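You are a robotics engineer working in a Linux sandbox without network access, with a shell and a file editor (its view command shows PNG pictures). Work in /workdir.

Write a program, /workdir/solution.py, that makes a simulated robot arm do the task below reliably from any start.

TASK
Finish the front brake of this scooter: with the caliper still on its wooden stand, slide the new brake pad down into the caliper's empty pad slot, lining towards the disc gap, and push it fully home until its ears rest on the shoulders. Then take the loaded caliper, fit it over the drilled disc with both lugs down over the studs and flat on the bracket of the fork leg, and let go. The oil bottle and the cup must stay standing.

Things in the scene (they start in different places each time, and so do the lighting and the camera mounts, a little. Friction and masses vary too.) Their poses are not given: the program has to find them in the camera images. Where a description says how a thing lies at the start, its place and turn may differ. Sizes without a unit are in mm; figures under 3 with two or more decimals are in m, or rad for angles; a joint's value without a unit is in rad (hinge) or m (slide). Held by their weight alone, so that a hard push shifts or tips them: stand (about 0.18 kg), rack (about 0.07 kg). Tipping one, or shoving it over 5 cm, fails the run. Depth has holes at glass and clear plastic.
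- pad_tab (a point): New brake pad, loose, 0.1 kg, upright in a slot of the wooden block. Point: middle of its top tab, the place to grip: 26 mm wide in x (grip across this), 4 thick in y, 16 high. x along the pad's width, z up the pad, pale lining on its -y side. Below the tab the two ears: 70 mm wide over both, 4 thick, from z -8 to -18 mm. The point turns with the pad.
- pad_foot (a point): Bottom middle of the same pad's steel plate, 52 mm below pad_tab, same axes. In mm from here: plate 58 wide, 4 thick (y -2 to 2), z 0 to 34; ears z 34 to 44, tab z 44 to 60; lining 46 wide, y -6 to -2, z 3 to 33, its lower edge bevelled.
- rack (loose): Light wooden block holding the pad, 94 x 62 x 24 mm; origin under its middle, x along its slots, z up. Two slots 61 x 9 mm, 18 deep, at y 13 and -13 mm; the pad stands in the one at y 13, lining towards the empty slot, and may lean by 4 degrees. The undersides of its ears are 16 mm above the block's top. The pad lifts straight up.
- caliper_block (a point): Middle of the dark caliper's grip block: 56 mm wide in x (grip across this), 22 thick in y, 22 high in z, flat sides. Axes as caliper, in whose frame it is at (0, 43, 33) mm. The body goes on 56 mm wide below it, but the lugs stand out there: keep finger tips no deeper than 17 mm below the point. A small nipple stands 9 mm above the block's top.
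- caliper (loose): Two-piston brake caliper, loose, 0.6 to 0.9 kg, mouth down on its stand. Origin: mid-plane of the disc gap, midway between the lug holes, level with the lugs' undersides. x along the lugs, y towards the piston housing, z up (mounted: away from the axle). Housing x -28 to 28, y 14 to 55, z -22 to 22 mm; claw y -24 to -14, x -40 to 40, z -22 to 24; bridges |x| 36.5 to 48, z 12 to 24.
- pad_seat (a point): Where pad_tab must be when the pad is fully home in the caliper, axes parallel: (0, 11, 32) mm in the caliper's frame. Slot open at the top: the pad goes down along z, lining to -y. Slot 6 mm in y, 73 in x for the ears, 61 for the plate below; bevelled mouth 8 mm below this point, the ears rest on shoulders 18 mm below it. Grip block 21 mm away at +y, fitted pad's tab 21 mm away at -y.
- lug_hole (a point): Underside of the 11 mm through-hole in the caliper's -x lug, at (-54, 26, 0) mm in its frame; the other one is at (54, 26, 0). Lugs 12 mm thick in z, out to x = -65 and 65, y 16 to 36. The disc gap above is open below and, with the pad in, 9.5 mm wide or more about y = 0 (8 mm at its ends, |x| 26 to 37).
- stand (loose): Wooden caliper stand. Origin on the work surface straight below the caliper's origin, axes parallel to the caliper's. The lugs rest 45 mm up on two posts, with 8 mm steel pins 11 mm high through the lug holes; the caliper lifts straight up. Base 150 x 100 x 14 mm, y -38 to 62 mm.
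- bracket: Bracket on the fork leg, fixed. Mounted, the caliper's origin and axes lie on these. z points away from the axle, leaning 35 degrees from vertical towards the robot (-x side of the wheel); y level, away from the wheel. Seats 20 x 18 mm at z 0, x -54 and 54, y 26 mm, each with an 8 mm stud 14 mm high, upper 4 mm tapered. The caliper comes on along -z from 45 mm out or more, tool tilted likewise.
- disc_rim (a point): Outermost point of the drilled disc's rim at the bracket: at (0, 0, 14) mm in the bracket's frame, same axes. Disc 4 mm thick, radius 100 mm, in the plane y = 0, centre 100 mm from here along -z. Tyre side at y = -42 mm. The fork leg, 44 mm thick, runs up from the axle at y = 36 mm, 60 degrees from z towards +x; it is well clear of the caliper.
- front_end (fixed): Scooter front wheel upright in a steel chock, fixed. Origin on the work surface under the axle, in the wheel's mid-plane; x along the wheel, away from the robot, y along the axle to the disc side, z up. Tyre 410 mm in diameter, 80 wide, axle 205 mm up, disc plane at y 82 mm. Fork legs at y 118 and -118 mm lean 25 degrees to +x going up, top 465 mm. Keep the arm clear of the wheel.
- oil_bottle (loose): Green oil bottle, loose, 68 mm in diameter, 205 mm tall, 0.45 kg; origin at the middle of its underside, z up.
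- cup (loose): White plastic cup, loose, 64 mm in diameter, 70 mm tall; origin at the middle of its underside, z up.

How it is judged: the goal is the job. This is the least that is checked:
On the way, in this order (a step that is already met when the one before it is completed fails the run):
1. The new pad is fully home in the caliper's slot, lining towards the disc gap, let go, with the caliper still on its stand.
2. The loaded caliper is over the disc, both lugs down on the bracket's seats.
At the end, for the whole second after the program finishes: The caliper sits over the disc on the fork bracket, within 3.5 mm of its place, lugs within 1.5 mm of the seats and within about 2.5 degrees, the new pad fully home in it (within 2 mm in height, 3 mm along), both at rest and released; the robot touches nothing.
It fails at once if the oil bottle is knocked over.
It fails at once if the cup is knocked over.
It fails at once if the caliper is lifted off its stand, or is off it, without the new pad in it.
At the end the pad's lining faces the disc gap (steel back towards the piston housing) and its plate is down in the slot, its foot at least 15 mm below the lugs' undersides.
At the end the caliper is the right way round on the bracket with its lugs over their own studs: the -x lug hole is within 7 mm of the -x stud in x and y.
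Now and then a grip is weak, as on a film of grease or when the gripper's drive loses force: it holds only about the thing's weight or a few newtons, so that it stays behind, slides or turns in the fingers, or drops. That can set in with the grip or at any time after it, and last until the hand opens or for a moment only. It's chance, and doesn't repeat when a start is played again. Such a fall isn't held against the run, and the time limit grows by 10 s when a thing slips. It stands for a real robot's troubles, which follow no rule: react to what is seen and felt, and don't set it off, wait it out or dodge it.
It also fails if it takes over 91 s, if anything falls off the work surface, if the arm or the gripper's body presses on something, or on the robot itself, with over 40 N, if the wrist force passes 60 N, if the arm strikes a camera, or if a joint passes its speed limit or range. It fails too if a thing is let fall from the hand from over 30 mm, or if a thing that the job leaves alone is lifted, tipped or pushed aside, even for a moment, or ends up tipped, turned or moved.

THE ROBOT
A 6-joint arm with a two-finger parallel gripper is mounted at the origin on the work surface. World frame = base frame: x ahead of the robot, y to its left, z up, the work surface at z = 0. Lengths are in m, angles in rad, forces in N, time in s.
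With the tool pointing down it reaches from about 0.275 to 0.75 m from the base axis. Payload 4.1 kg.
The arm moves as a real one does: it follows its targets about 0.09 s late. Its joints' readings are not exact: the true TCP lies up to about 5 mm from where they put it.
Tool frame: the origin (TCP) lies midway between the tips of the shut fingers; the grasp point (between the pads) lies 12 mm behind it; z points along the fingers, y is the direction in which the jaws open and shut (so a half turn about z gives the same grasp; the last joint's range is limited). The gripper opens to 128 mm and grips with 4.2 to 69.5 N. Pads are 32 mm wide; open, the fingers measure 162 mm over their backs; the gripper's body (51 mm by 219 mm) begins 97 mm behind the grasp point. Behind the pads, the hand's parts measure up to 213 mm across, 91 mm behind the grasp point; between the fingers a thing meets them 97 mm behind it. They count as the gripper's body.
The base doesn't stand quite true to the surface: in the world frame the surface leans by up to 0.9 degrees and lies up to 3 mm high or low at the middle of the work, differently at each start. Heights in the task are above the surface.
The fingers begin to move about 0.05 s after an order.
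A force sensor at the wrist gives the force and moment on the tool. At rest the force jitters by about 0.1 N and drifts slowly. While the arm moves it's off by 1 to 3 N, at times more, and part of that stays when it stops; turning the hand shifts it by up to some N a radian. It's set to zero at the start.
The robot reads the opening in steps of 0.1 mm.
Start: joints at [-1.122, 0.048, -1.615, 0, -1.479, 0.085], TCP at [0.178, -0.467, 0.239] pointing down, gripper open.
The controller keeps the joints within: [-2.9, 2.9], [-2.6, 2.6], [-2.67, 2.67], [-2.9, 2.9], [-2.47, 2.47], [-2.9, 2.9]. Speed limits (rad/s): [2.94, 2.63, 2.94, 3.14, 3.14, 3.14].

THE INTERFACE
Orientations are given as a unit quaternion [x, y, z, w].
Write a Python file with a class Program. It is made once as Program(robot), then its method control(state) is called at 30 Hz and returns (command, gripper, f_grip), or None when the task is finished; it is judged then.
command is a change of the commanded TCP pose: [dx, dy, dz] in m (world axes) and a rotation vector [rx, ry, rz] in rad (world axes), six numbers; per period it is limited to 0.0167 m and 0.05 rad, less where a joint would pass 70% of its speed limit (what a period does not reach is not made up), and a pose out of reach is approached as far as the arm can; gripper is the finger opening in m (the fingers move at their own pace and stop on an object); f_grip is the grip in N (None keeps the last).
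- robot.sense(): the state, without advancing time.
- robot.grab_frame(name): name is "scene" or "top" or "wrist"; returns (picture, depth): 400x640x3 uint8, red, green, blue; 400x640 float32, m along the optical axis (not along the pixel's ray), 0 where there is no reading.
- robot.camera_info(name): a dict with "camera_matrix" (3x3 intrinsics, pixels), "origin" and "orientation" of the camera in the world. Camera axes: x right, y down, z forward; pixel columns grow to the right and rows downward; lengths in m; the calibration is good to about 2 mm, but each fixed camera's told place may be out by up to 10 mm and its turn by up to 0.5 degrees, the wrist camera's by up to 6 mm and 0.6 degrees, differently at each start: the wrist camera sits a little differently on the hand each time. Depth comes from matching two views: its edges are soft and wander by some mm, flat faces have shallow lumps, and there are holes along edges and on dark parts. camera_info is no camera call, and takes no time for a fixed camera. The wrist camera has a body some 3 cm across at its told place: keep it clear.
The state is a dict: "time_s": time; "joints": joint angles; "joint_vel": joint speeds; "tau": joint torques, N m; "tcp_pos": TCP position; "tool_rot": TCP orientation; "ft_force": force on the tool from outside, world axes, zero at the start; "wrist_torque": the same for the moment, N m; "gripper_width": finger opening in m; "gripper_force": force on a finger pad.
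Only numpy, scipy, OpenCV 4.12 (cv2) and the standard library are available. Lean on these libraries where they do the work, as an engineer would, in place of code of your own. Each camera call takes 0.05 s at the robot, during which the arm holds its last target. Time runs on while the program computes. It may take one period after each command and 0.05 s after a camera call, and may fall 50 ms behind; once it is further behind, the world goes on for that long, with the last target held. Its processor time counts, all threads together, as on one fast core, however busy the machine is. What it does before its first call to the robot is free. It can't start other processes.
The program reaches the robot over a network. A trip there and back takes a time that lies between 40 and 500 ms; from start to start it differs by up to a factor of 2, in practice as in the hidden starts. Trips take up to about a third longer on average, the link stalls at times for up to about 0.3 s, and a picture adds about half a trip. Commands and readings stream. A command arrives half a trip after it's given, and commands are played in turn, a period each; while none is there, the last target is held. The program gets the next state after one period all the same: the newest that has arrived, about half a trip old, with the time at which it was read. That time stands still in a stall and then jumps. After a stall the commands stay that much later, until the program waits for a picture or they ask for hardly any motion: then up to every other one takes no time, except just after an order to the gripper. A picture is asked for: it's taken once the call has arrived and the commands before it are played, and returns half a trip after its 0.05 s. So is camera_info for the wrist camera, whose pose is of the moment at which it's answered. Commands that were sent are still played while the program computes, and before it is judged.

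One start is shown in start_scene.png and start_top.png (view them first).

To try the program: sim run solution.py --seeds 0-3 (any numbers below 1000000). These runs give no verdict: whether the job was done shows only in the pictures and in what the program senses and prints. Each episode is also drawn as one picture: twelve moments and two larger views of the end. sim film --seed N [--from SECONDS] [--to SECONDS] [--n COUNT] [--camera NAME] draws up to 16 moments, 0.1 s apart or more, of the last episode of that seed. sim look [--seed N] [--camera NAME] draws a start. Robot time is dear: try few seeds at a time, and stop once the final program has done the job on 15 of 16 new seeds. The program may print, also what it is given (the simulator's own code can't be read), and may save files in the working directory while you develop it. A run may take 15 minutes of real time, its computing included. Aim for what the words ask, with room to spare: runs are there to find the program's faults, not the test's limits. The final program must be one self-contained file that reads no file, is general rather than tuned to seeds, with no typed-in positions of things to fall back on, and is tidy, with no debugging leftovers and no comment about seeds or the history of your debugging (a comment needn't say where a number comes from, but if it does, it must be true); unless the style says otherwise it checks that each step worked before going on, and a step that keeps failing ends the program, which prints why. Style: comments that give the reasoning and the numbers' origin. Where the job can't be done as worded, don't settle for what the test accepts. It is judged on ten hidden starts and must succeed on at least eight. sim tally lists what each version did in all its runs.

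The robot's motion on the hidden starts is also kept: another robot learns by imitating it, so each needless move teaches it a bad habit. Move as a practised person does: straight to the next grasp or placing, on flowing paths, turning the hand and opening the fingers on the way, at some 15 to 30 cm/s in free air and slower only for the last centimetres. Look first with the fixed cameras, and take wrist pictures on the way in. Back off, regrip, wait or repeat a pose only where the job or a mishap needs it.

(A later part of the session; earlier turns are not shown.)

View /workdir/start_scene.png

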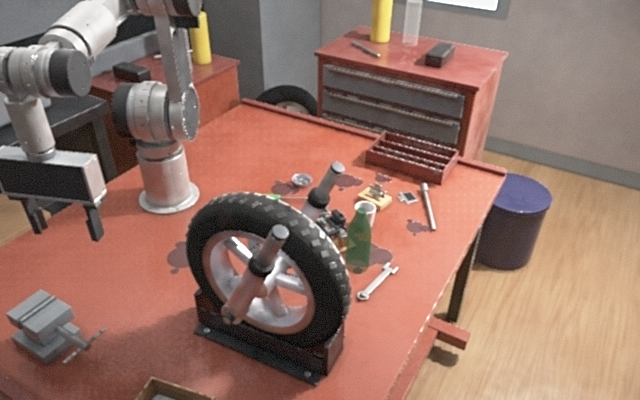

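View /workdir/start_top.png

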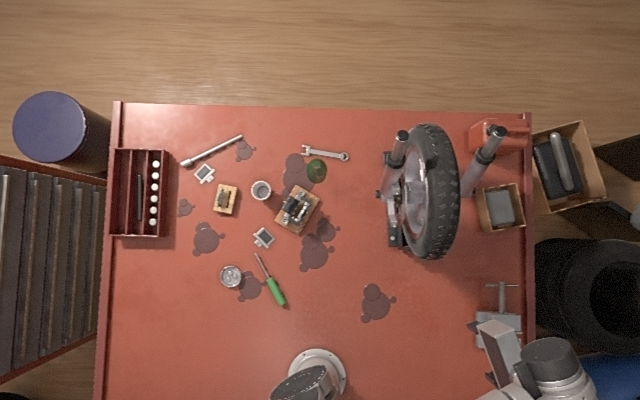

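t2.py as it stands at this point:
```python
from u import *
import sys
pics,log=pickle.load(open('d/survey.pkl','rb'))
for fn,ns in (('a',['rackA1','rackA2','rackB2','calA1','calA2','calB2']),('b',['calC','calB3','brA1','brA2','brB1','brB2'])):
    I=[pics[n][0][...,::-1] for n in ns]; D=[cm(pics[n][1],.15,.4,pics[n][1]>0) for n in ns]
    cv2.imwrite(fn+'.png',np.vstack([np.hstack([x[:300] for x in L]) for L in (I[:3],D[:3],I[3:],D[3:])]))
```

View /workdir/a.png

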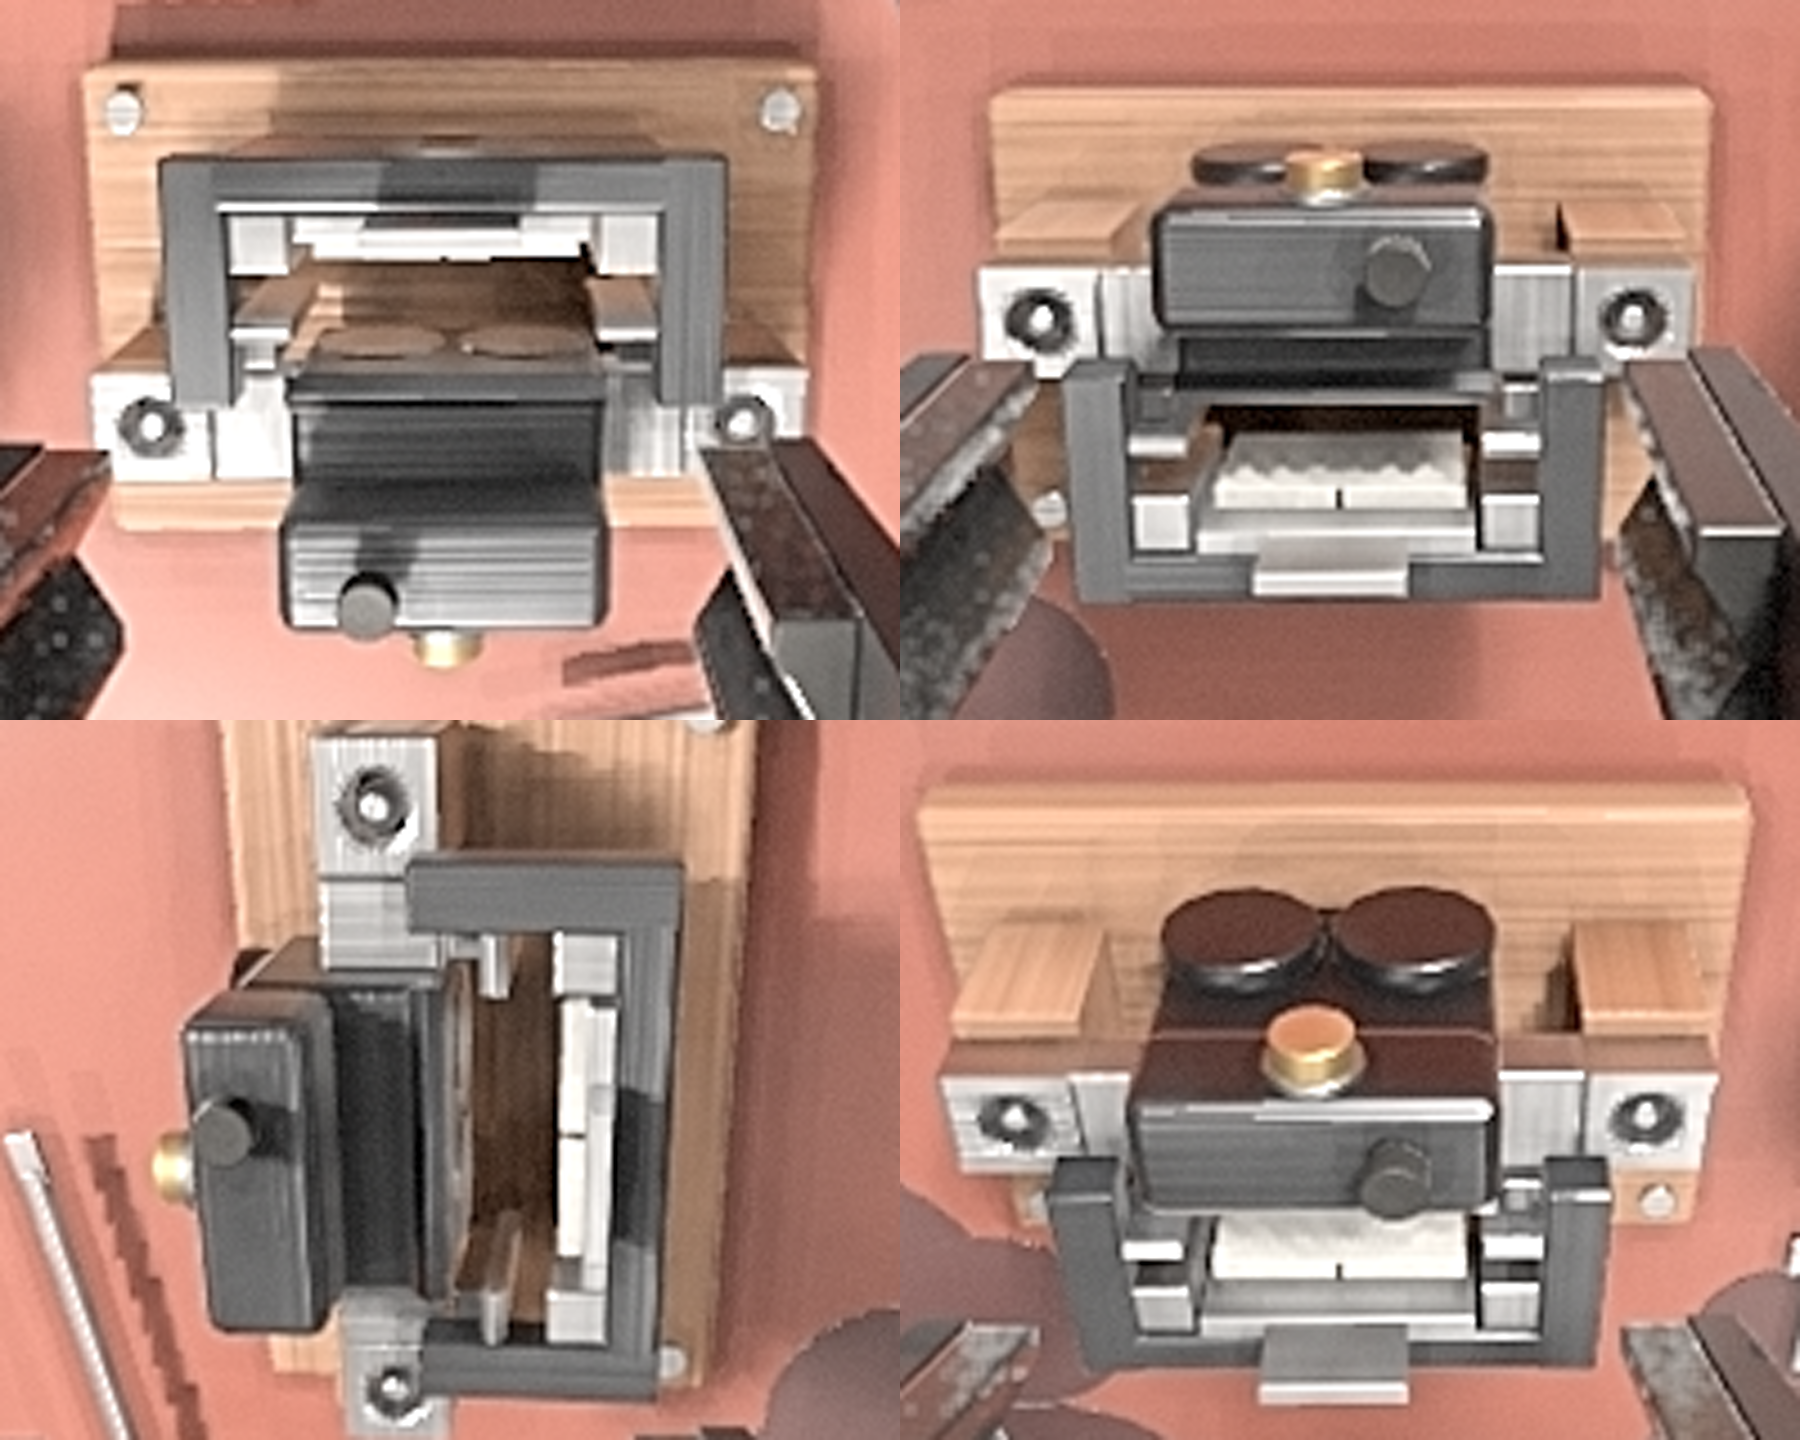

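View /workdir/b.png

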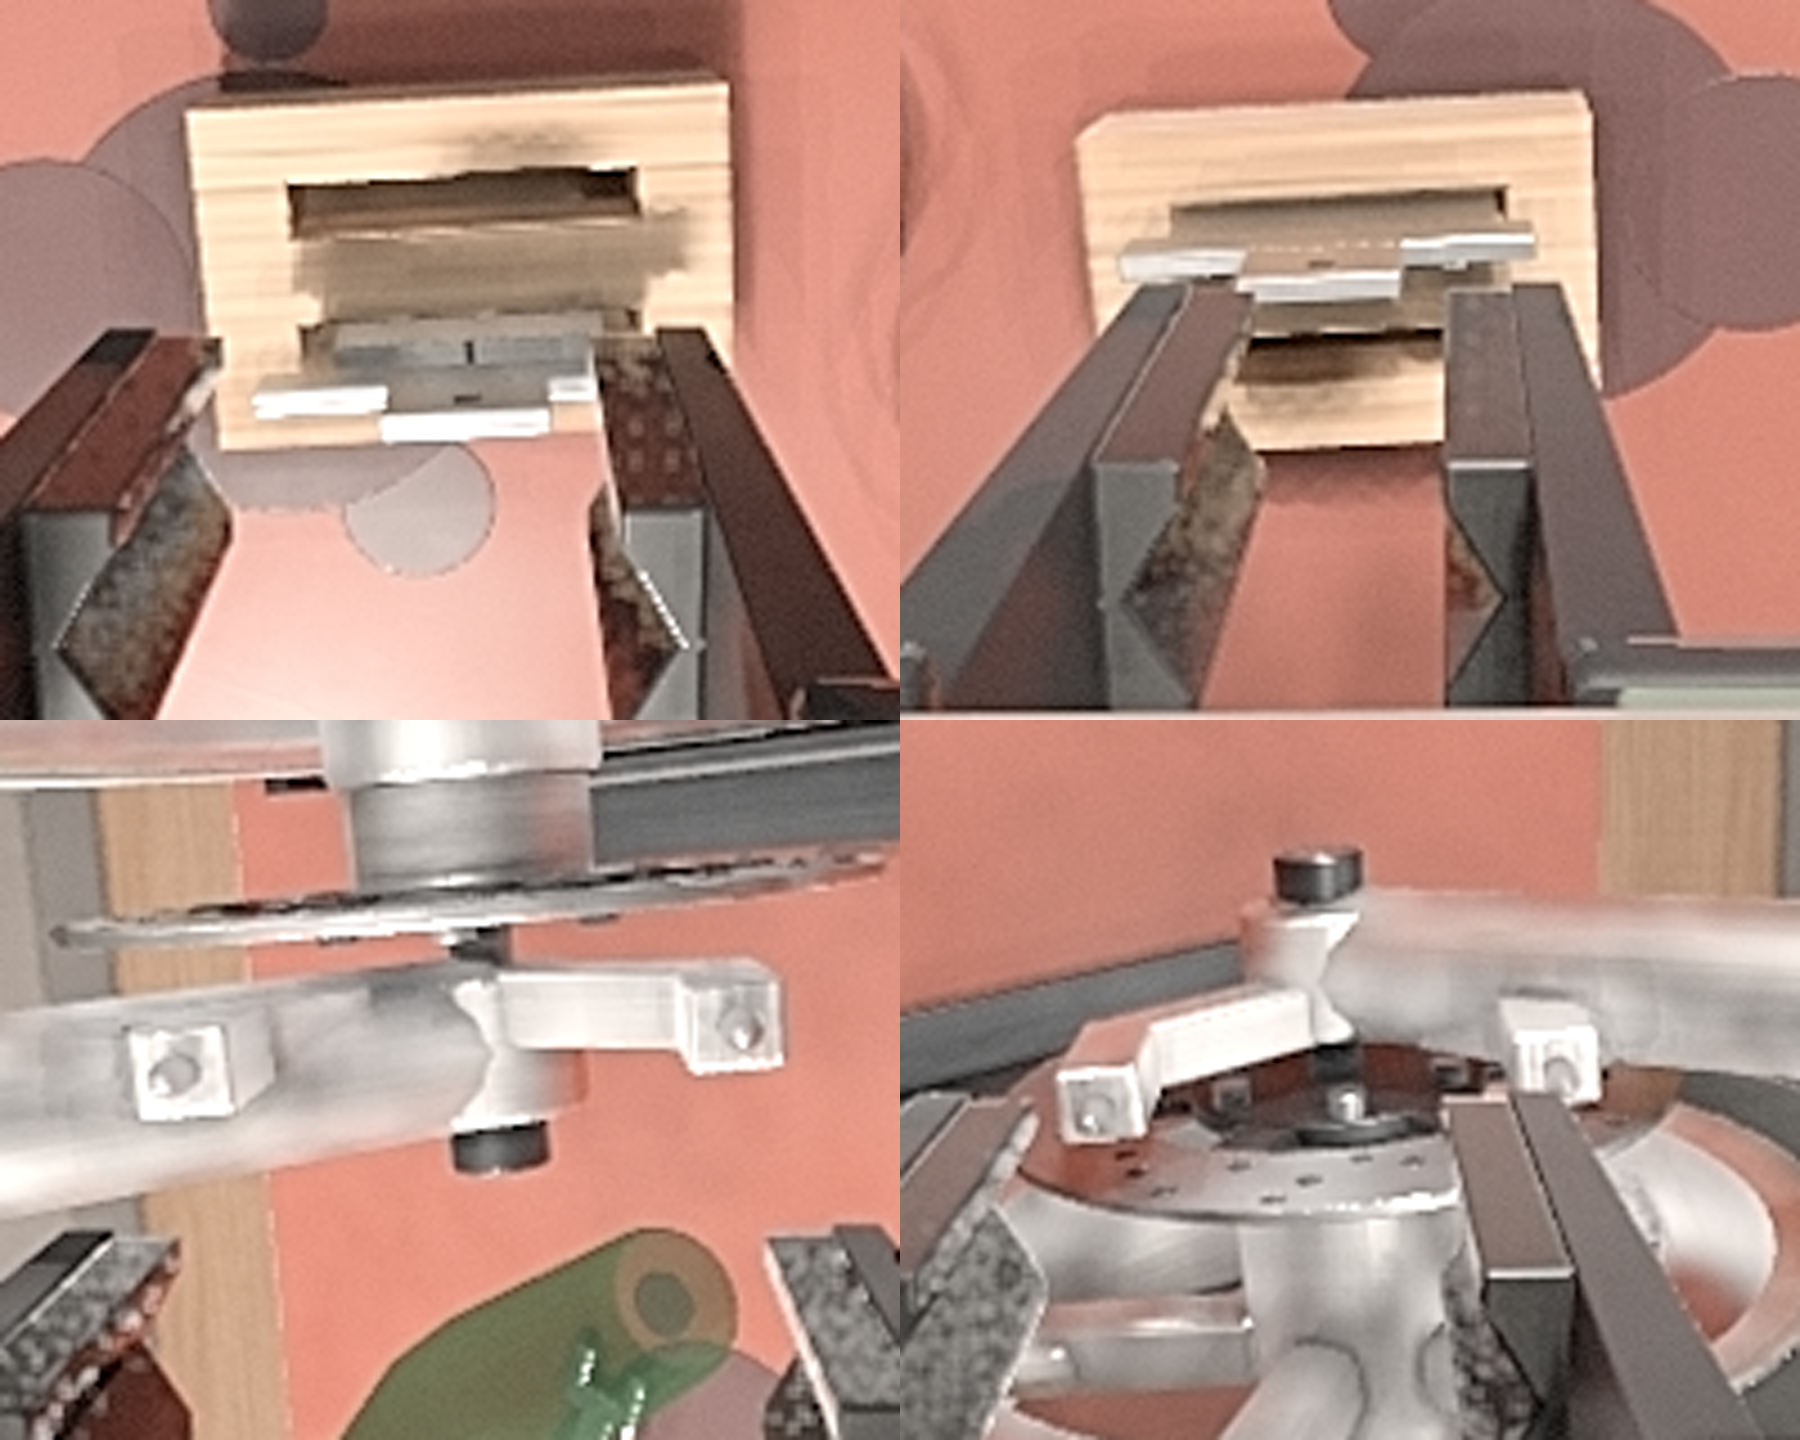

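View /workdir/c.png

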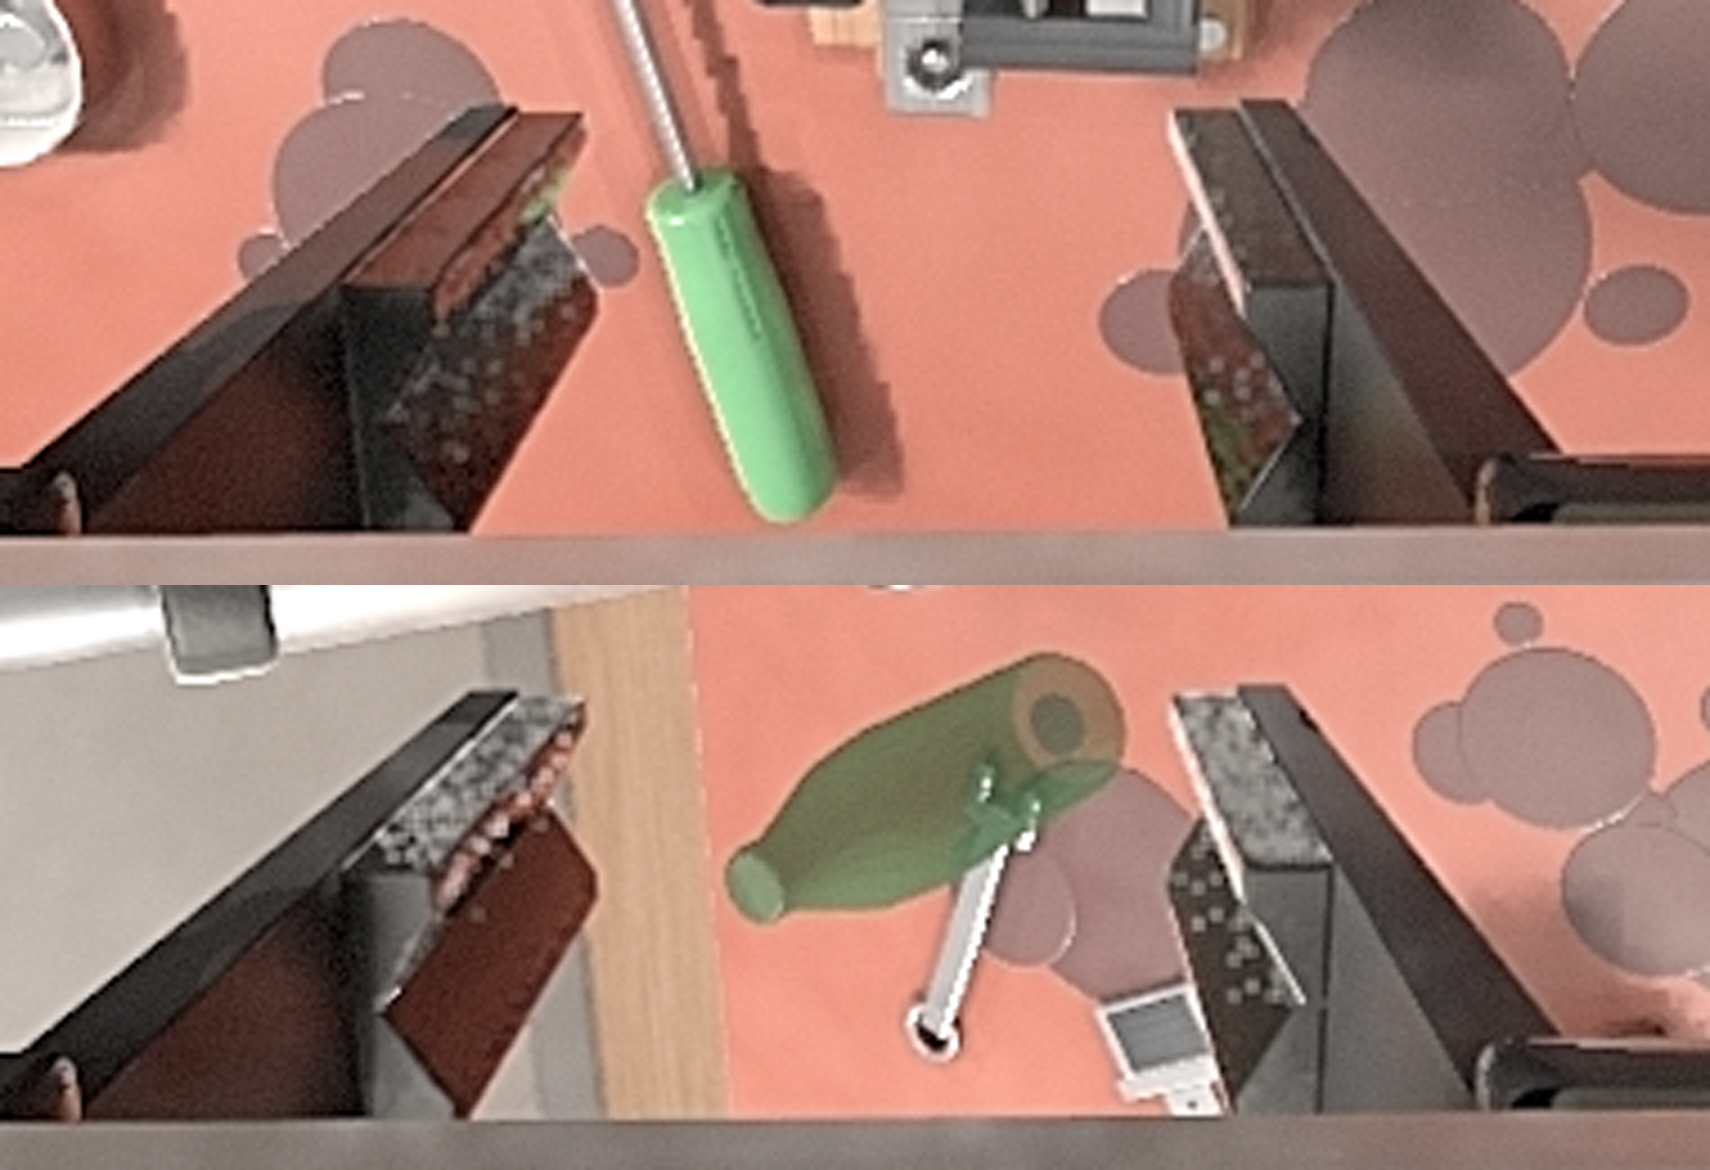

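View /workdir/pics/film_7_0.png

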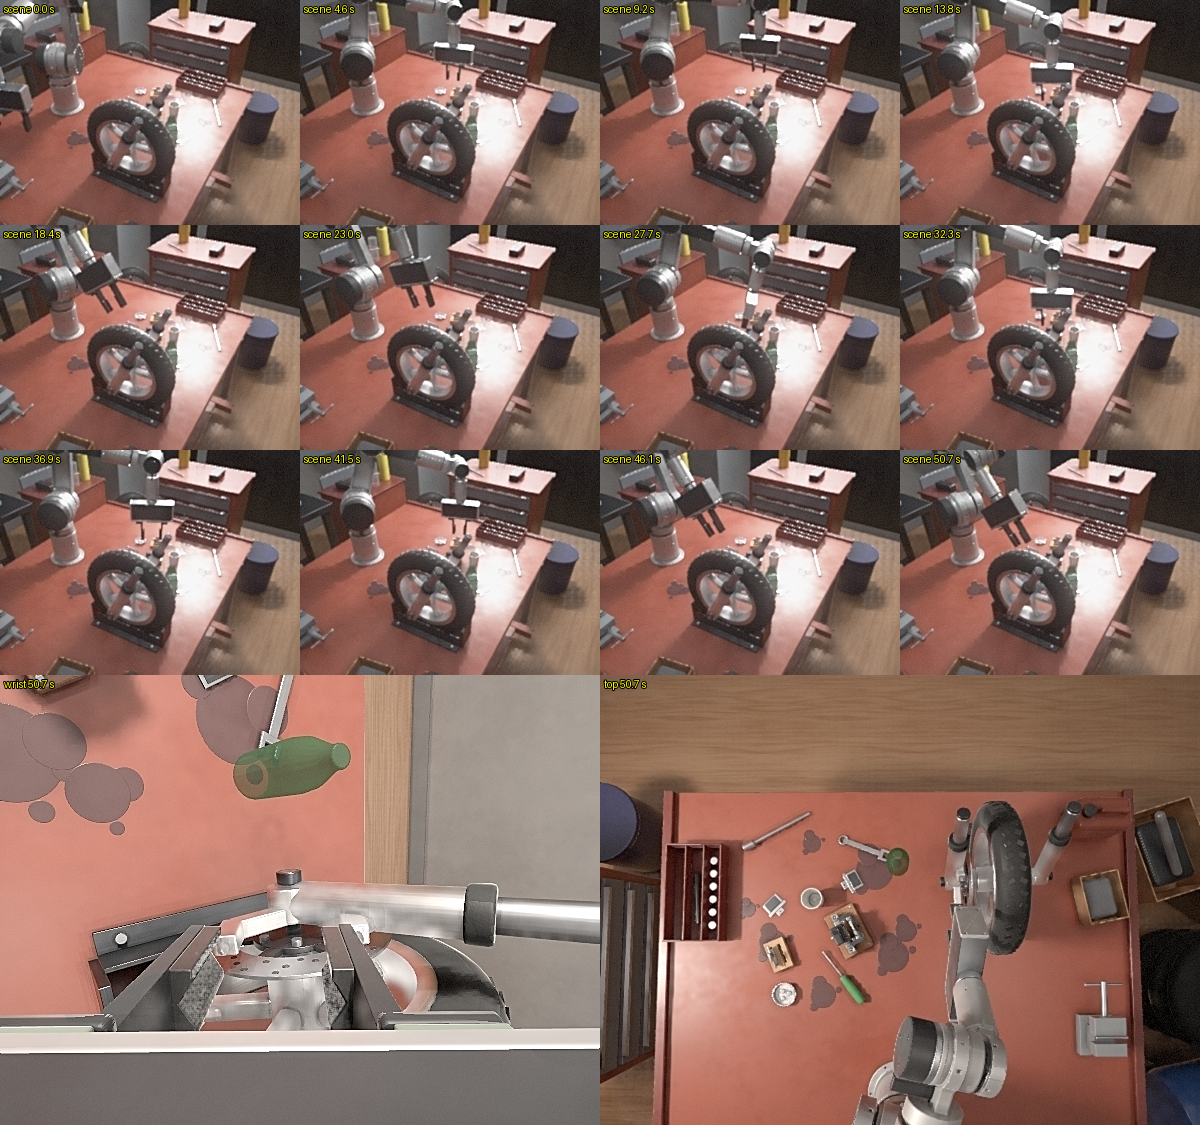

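```bash
cd /workdir; cat > geo.py <<'E'
import cv2
import numpy as np
from scipy.spatial.transform import Rotation

MM = 1e-3
DEG = np.pi / 180
cv2.setNumThreads(1)  # all threads' time counts, so more of them gain nothing


# ---------------------------------------------------------------- poses (4x4)

def pose(position=(0, 0, 0), rotvec=(0, 0, 0)):
    T = np.eye(4)
    T[:3, :3] = Rotation.from_rotvec(rotvec).as_matrix()
    T[:3, 3] = position
    return T


def shift(x=0, y=0, z=0):
    """A translation given in mm."""
    return pose(np.array([x, y, z]) * MM)


def from_quat(position, quat):
    return pose(position, Rotation.from_quat(quat).as_rotvec())


def rotvec_of(T):
    return Rotation.from_matrix(T[:3, :3]).as_rotvec()


def apply(T, points):
    return np.asarray(points) @ T[:3, :3].T + T[:3, 3]


def unit(v):
    return v / (np.linalg.norm(v, axis=-1, keepdims=True) + 1e-12)


inv = np.linalg.inv
norm = np.linalg.norm


# --------------------------------------------------------------------- shapes

class Shape:
    """What a camera can see of a rigid thing. Built in mm, kept in m.

    Edges are matched in the colour picture, which is sharp. Faces are matched in
    depth, away from their rims, since depth edges wander. Boxes hide what is behind.
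    """

    EDGE_STEP = 3.0  # mm; about three pixels at the wrist camera's working distance

    def __init__(self):
        self.edges = np.empty((0, 6))  # point, tangent
        self.faces = np.empty((0, 6))  # point, outward normal
        self.boxes = np.empty((0, 2, 3))
        self.rods = []

    def add_faces(self, points, normals):
        normals = np.broadcast_to(normals, points.shape)
        rows = np.concatenate([points * MM, normals], -1).reshape(-1, 6)
        self.faces = np.vstack([self.faces, rows])

    def box(self, x, y, z, step=4.0, margin=2.5):
        """A solid box; with step=None it only hides things."""
        limits = np.sort(np.array([x, y, z], float))
        self.boxes = np.concatenate([self.boxes, limits.T[None] * MM])
        if step is None:
            return
        inner = [spaced(lo + margin, hi - margin, step) for lo, hi in limits]
        for axis in range(3):
            for side, sign in enumerate((-1, 1)):
                ticks = list(inner)
                ticks[axis] = [limits[axis, side]]
                self.add_faces(grid(*ticks), sign * np.eye(3)[axis])

    def line(self, *corners):
        corners = np.array(corners, float)
        for a, b in zip(corners, corners[1:]):
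            along = unit(b - a)
            points = a + spaced(0.8, norm(b - a) - 0.8, self.EDGE_STEP)[:, None] * along
            rows = np.hstack([points * MM, np.tile(along, (len(points), 1))])
            self.edges = np.vstack([self.edges, rows])

    def rectangle(self, x, y, z):
        self.line(*[(x[i], y[j], z) for i, j in ((0, 0), (1, 0), (1, 1), (0, 1), (0, 0))])

    def circle(self, centre, axis, radius, facing=None):
        """A round edge; with `facing`, only the part within 60 degrees of that way."""
        out = spokes(axis, int(2 * np.pi * radius / self.EDGE_STEP))
        if facing is not None:
            out = out[out @ facing > 0.5]
        rows = np.hstack([(centre + radius * out) * MM, np.cross(axis, out)])
        self.edges = np.vstack([self.edges, rows])

    def rod(self, a, b, radius, step=6.0):
        """A cylinder: its outline depends on the viewpoint, see edges_from."""
        a, b = np.array(a, float), np.array(b, float)
        axis, length = unit(b - a), norm(b - a)
        line = a + spaced(1, length - 1, step or self.EDGE_STEP)[:, None] * axis
        self.rods.append((line * MM, axis, radius * MM))
        if step is not None:
            out = spokes(axis, int(2 * np.pi * radius / step))
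            self.add_faces(line[:, None] + radius * out, out)

    def edges_from(self, eye):
        edges = [self.edges]
        for line, axis, radius in self.rods:
            side = np.cross(axis, eye - line[0])
            sine = radius / norm(side)
            side = unit(side)
            for sign in (-1, 1):
                out = sine * np.cross(side, axis) + sign * np.sqrt(max(1 - sine**2, 0)) * side
                edges.append(np.hstack([line + radius * out, np.tile(axis, (len(line), 1))]))
        return np.vstack(edges)

    def hides(self, eye, points, grow):
        """Which points lie behind one of the boxes, each grown by `grow` (slab test)."""
        if not len(self.boxes):
            return np.zeros(len(points), bool)
        slope = 1 / (points - eye + 1e-12)[:, None]
        t0 = (self.boxes[:, 0] - grow - eye) * slope
        t1 = (self.boxes[:, 1] + grow - eye) * slope
        enter, leave = np.minimum(t0, t1).max(-1), np.maximum(t0, t1).min(-1)
        return ((enter < leave) & (enter < 1) & (leave > 0)).any(1)


def spaced(lo, hi, step):
    """Middles of equal parts of [lo, hi], each about `step` long."""
    count = int(np.ceil((hi - lo) / step)) if hi > lo else 0
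    return lo + (np.arange(count) + 0.5) * (hi - lo) / max(count, 1)


def grid(*ticks):
    return np.stack(np.meshgrid(*ticks, indexing="ij"), -1).reshape(-1, len(ticks))


def spokes(axis, count):
    """Unit vectors spread evenly around an axis."""
    u = unit(np.cross(axis, np.eye(3)[np.argmin(np.abs(axis))]))
    angle = np.linspace(0, 2 * np.pi, count, endpoint=False)[:, None]
    return np.cos(angle) * u + np.sin(angle) * np.cross(axis, u)


# --------------------------------------------------------------------- vision

class View:
    """One picture with its camera's pose, and the means to find shapes in it."""

    def __init__(self, picture, depth, matrix, camera):
        self.picture = picture
        # The slight blur takes out the halo that the camera's sharpening leaves.
        self.smooth = cv2.GaussianBlur(picture.astype(np.float32), (0, 0), 0.6)
        self.depth, self.matrix, self.camera = depth, matrix, camera
        self.blockers = []  # (shape, pose) of things known to be in the way

    def project(self, points):
        """Pixels of points given in camera axes."""
        return points[..., :2] / points[..., 2:] * np.diag(self.matrix)[:2] + self.matrix[:2, 2]

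    def sample(self, image, pixels):
        """Nearest-pixel values; zero outside the picture."""
        u, v = np.rint(pixels[..., 0]).astype(int), np.rint(pixels[..., 1]).astype(int)
        rows, cols = self.depth.shape
        inside = (u >= 0) & (u < cols) & (v >= 0) & (v < rows)
        return image[v * inside, u * inside] * inside

    def cloud(self, stride=1):
        """World point of each pixel, NaN where there is no depth."""
        rows, cols = self.depth.shape
        v, u = np.mgrid[:rows:stride, :cols:stride]
        depth = self.depth[::stride, ::stride]
        rays = np.stack([u, v, np.ones_like(u)], -1) @ inv(self.matrix).T
        return apply(self.camera, rays * np.where(depth > 0, depth, np.nan)[..., None])

    def visible(self, shape, T, rows):
        """Those rows (point first) of the shape that nothing known hides."""
        eye, points = self.camera[:3, 3], rows[:, :3]
        hidden = shape.hides(apply(inv(T), eye), points, -0.2 * MM)
        for other, at in self.blockers:
            if other is not shape:
                hidden |= other.hides(apply(inv(at), eye), apply(inv(at) @ T, points), 1.5 * MM)
        pixels = self.project(apply(inv(self.camera) @ T, points))
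        hidden |= ((pixels < 4) | (pixels > np.array(self.depth.shape[::-1]) - 5)).any(1)
        return rows[~hidden]

    def visible_faces(self, shape, T):
        """Depth is poor on faces seen at a grazing angle, so those are left out too."""
        eye = apply(inv(T), self.camera[:3, 3])
        facing = (unit(eye - shape.faces[:, :3]) * shape.faces[:, 3:]).sum(1)
        return self.visible(shape, T, shape.faces[facing > 0.5])

    def edge_misses(self, edges, C, reach):
        """Per edge point: pixels to the likeliest picture edge across it, that edge's
        strength (0 to 1), and the pixels it moves per metre along the shape's axes."""
        points = apply(C, edges[:, :3])
        pixels = self.project(points)
        along = unit(self.project(points + 1e-4 * edges[:, 3:] @ C[:3, :3].T) - pixels)
        across = along[:, ::-1] * [-1, 1]
        half = int(4 * reach + 3)
        steps = np.arange(-half, half + 1) * 0.5
        profile = 0
        for slide in (-1, 0, 1):  # averaging along the edge quietens grain and noise
            at = (pixels + slide * along)[:, None] + steps[:, None] * across[:, None]
            profile = profile + cv2.remap(self.smooth, at.astype(np.float32), None,
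                                          cv2.INTER_LINEAR, borderMode=cv2.BORDER_REPLICATE) / 3
        slope = norm(profile[:, 2:] - profile[:, :-2], axis=-1)
        left, mid, right, steps = slope[:, :-2], slope[:, 1:-1], slope[:, 2:], steps[2:-2]
        peaks = mid * ((mid >= left) & (mid > right))
        best = np.argmax(np.sqrt(peaks) * np.exp(-0.5 * (steps / reach) ** 2), 1)
        pick = np.arange(len(edges)), best
        bend = np.minimum(left[pick] - 2 * mid[pick] + right[pick], -1e-6)
        miss = steps[best] + np.clip(0.25 * (left[pick] - right[pick]) / bend, -0.25, 0.25)
        strength = np.clip((peaks[pick] - 4) / 20, 0, 1)  # plain faces: up to 4 levels a pixel
        pull = np.c_[across, -(across * points[:, :2]).sum(1) / points[:, 2]]
        return miss, strength, (pull * self.matrix[0, 0] / points[:, 2:]) @ C[:3, :3]

    def face_misses(self, faces, C):
        """Per face point: metres along its normal to the measured surface, and whether
        there is a reading."""
        points = apply(C, faces[:, :3])
        depth = self.sample(self.depth, self.project(points))
        gap = points * (depth / points[:, 2] - 1)[:, None]
        return (gap * (faces[:, 3:] @ C[:3, :3].T)).sum(1), depth > 0

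    def fit(self, shape, guess, slack_mm, slack_deg, reaches=(4, 3, 2, 1.5, 1, 1), edges=True):
        """Refine a pose by robust Gauss-Newton, searching ever closer (`reaches`, pixels).

        The slacks say how far the guess may be out along and about the shape's axes.
        Returns the pose and the share of the visible features that agree with it.
        """
        prior = 1 / np.r_[np.ones(3) * slack_mm * MM, np.ones(3) * slack_deg * DEG] ** 2
        T, agree = guess, 0.0
        pixel = norm(T[:3, 3] - self.camera[:3, 3]) / self.matrix[0, 0]
        for reach in reaches:
            lines = shape.edges_from(apply(inv(T), self.camera[:3, 3])) if edges else shape.edges[:0]
            lines, faces = self.visible(shape, T, lines), self.visible_faces(shape, T)
            if len(lines if edges else faces) < 8:
                return T, 0.0
            for _ in range(2):
                C = inv(self.camera) @ T
                miss, valid = self.face_misses(faces, C)
                agree = np.mean(np.abs(miss[valid]) < 3 * pixel) if valid.any() else 1.0
                # Depth lumps are shared by neighbouring points, hence their low weight.
                terms = [(faces[:, :3], faces[:, 3:] / pixel, miss / pixel, valid * 0.1, 1.5 * reach)]
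                if edges:
                    miss, strength, pull = self.edge_misses(lines, C, reach)
                    agree = min(agree, np.mean((np.abs(miss) < 0.8) & (strength > 0.1)))
                    terms.append((lines[:, :3], pull, miss, strength, 0.5 * reach))
                off = inv(guess) @ T
                H, g = np.diag(prior), -prior * np.r_[off[:3, 3], rotvec_of(off)]
                for points, pull, miss, weight, scale in terms:
                    J = np.hstack([pull, np.cross(points, pull)])
                    weight = weight / (1 + (miss / scale) ** 2) ** 2
                    H, g = H + J.T @ (J * weight[:, None]), g + J.T @ (weight * miss)
                step = np.linalg.solve(H, g)
                T = T @ pose(step[:3], step[3:])
        return T, float(agree)
E
cat > dv.py <<'E'
import numpy as np, cv2, pickle
from geo import *
np.set_printoptions(precision=2,suppress=True,linewidth=160)
def fmt(T): return np.r_[T[:3,3]*1e3,rotvec_of(T)/DEG]
def draw(v,items,s=4,size=(220,160),c=None):
    if c is None:
        sh,T=items[0]; e=v.visible(sh,T,sh.edges_from(apply(inv(T),v.camera[:3,3])))
        px=v.project(apply(inv(v.camera)@T,e[:,:3] if len(e) else np.zeros((1,3)))); c=(px.min(0)+px.max(0))/2
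    x=int(np.clip(c[0]-size[0]/2,0,640-size[0])); y=int(np.clip(c[1]-size[1]/2,0,400-size[1]))
    im=cv2.resize(v.picture[y:y+size[1],x:x+size[0],::-1],None,fx=s,fy=s,interpolation=cv2.INTER_CUBIC)
    for k,(sh,T) in enumerate(items):
        e=v.visible(sh,T,sh.edges_from(apply(inv(T),v.camera[:3,3])))
        for p in v.project(apply(inv(v.camera)@T,e[:,:3])):
            q=((p-[x,y]+.5)*s-.5)*16
            cv2.circle(im,(int(q[0]),int(q[1])),24 if s>2.5 else 14,[(0,255,0),(255,80,0),(0,0,255)][k%3],-1,cv2.LINE_AA,4)
    return im
def tile(L,n,fn='a.png'):
    L=list(L)
    while len(L)%n: L.append(L[0]*0)
    cv2.imwrite(fn,np.vstack([np.hstack(L[i:i+n]) for i in range(0,len(L),n)]))
E
cat > t4.py <<'E'
from dv import *
from scipy.optimize import least_squares
pics,log=pickle.load(open('d/survey.pkl','rb'))
def view(n):
    im,d,ci,st=pics[n]; return View(im,d,ci['camera_matrix'],from_quat(ci['origin'],ci['orientation']))
def tool(n): return from_quat(pics[n][3]['tcp_pos'],pics[n][3]['tool_rot'])
c=Shape()
c.box((-28,28),(14,55),(-22,22)); c.box((-28,28),(32,54),(22,44)); c.box((-40,40),(-24,-14),(-22,24)); c.box((-13,13),(-12,-8),(0,40))
for s in(-1,1):
    c.box((s*36.5,s*48),(-24,20),(12,24)); c.box((s*28,s*65),(16,36),(0,12))
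    c.line((0,-24,24),(s*48,-24,24),(s*48,20,24),(s*36.5,20,24),(s*36.5,-14,24),(s*14,-14,24))
    c.line((s*48,16,12),(s*65,16,12),(s*65,36,12),(s*28,36,12)); c.circle((s*54,26,12),(0,0,1),5.5)
    c.line((s*28,34,42.5),(s*28,52,42.5))
if __name__=='__main__':
  L=[];Cs={}
  for n,px in (('calA2',(303.5,218.5)),('calB2',(297,215)),('calC',(305,147)),('calB3',(295,178.5)),('calA1',(306,221))):
    v=view(n); ray=v.camera[:3,:3]@inv(v.matrix)@np.r_[px,1]; p=v.camera[:3,3]+ray*(.058-v.camera[2,3])/ray[2]
    T=pose(p,(0,0,28*DEG))@shift(0,-26,-12)
    T,a=v.fit(c,T,10,3,(6,5,4,3,2,2,1.5,1,1,1)); m,ok=v.face_misses(v.visible_faces(c,T),inv(v.camera)@T)
    f=c.faces; c.faces=f[:0]; T2,a2=v.fit(c,T,10,3,(1.5,1,1,1)); c.faces=f
    P=v.cloud(4).reshape(-1,3); P=P[abs(P[:,2])<.015]
    for k in range(5):
        A=np.c_[P[:,:2]-T[:2,3],np.ones(len(P))]; k=np.linalg.lstsq(A,P[:,2],rcond=None)[0]; r=P[:,2]-A@k; P=P[abs(r)<2.5*r.std()]
    print(n,fmt(T),a,np.median(m[ok])*1e3,'edges only',fmt(inv(T)@T2),'table',k[:2]/DEG,k[2]*1e3,r.std()*1e3, 'cal tilt',-T[:2,2]/DEG); L.append(draw(v,[(c,T)])); Cs[n]=inv(v.camera)@T
  tile(L[:4],2)
  M=inv(tool('calA2'))@view('calA2').camera
  def res(x):
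    o=[]
    for n in Cs:
        e=fmt(inv(T@pose(x[6:9],x[9:]))@tool(n)@pose(x[:3])@M@pose(rotvec=x[3:6])@Cs[n]); o+=list(e*[1,1,1,.5,.5,1])
    return np.r_[o,x[3:6]/DEG*.3]
  r=least_squares(res,np.zeros(12)); print(r.x[:3]*1e3,r.x[3:6]/DEG); print(r.fun[:-3].reshape(-1,6))
E
python3 t4.py
```

View /workdir/a.png

```text
calA2 [505.79 149.69  50.11   0.22  -0.4   28.34] 0.7087912087912088 0.11939907192466465 edges only [ 0.03 -0.2   0.58 -0.35  0.36  0.13] table [0.47 0.61] 5.021549969894147 0.7455611931361814 cal tilt [0.33 0.31]
calB2 [512.63 143.29  50.22   0.07  -0.29  28.26] 0.7182320441988951 0.013023789219175673 edges only [ 0.19  0.34  0.21  0.8  -0.44  0.09] table [-0.13  0.15] 5.154949732542196 0.7320065520999591 cal tilt [0.27 0.14]
calC [510.5  144.95  49.59   0.58  -0.18  27.92] 0.6460674157303371 -0.014140204990091719 edges only [-0.47  0.29 -1.29  0.77  0.34  0.05] table [-0.18  0.78] 4.49233019189157 0.7865541480990874 cal tilt [0.04 0.6 ]
calB3 [511.89 145.35  51.34   0.87   0.58  28.  ] 0.6746765249537893 0.26803085213248967 edges only [ 0.02 -0.69 -1.08 -0.02 -0.44  0.29] table [-0.35  0.05] 7.300904383046729 0.7779817813513225 cal tilt [-0.77  0.7 ]
calA1 [505.77 149.37  49.97  -0.14  -0.13  28.34] 0.6808510638297872 0.12141576735202889 edges only [ 0.17  1.05 -3.5   0.54 -0.51 -0.05] table [0.46 0.62] 5.011434178896166 0.8180515309230632 cal tilt [ 0.16 -0.1 ]
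[2.59 0.18 5.59] [ 0.23 -0.36  1.2 ]
[[-0.64  0.86  0.26 -0.18 -0.12  0.15]
 [-1.19  0.07  0.19 -0.01  0.04  0.06]
 [ 2.01 -0.23 -0.68  0.03 -0.05 -0.27]
 [ 0.05 -1.02  0.21  0.48  0.06 -0.08]
 [-0.23  0.32  0.03 -0.32  0.06  0.14]]
```

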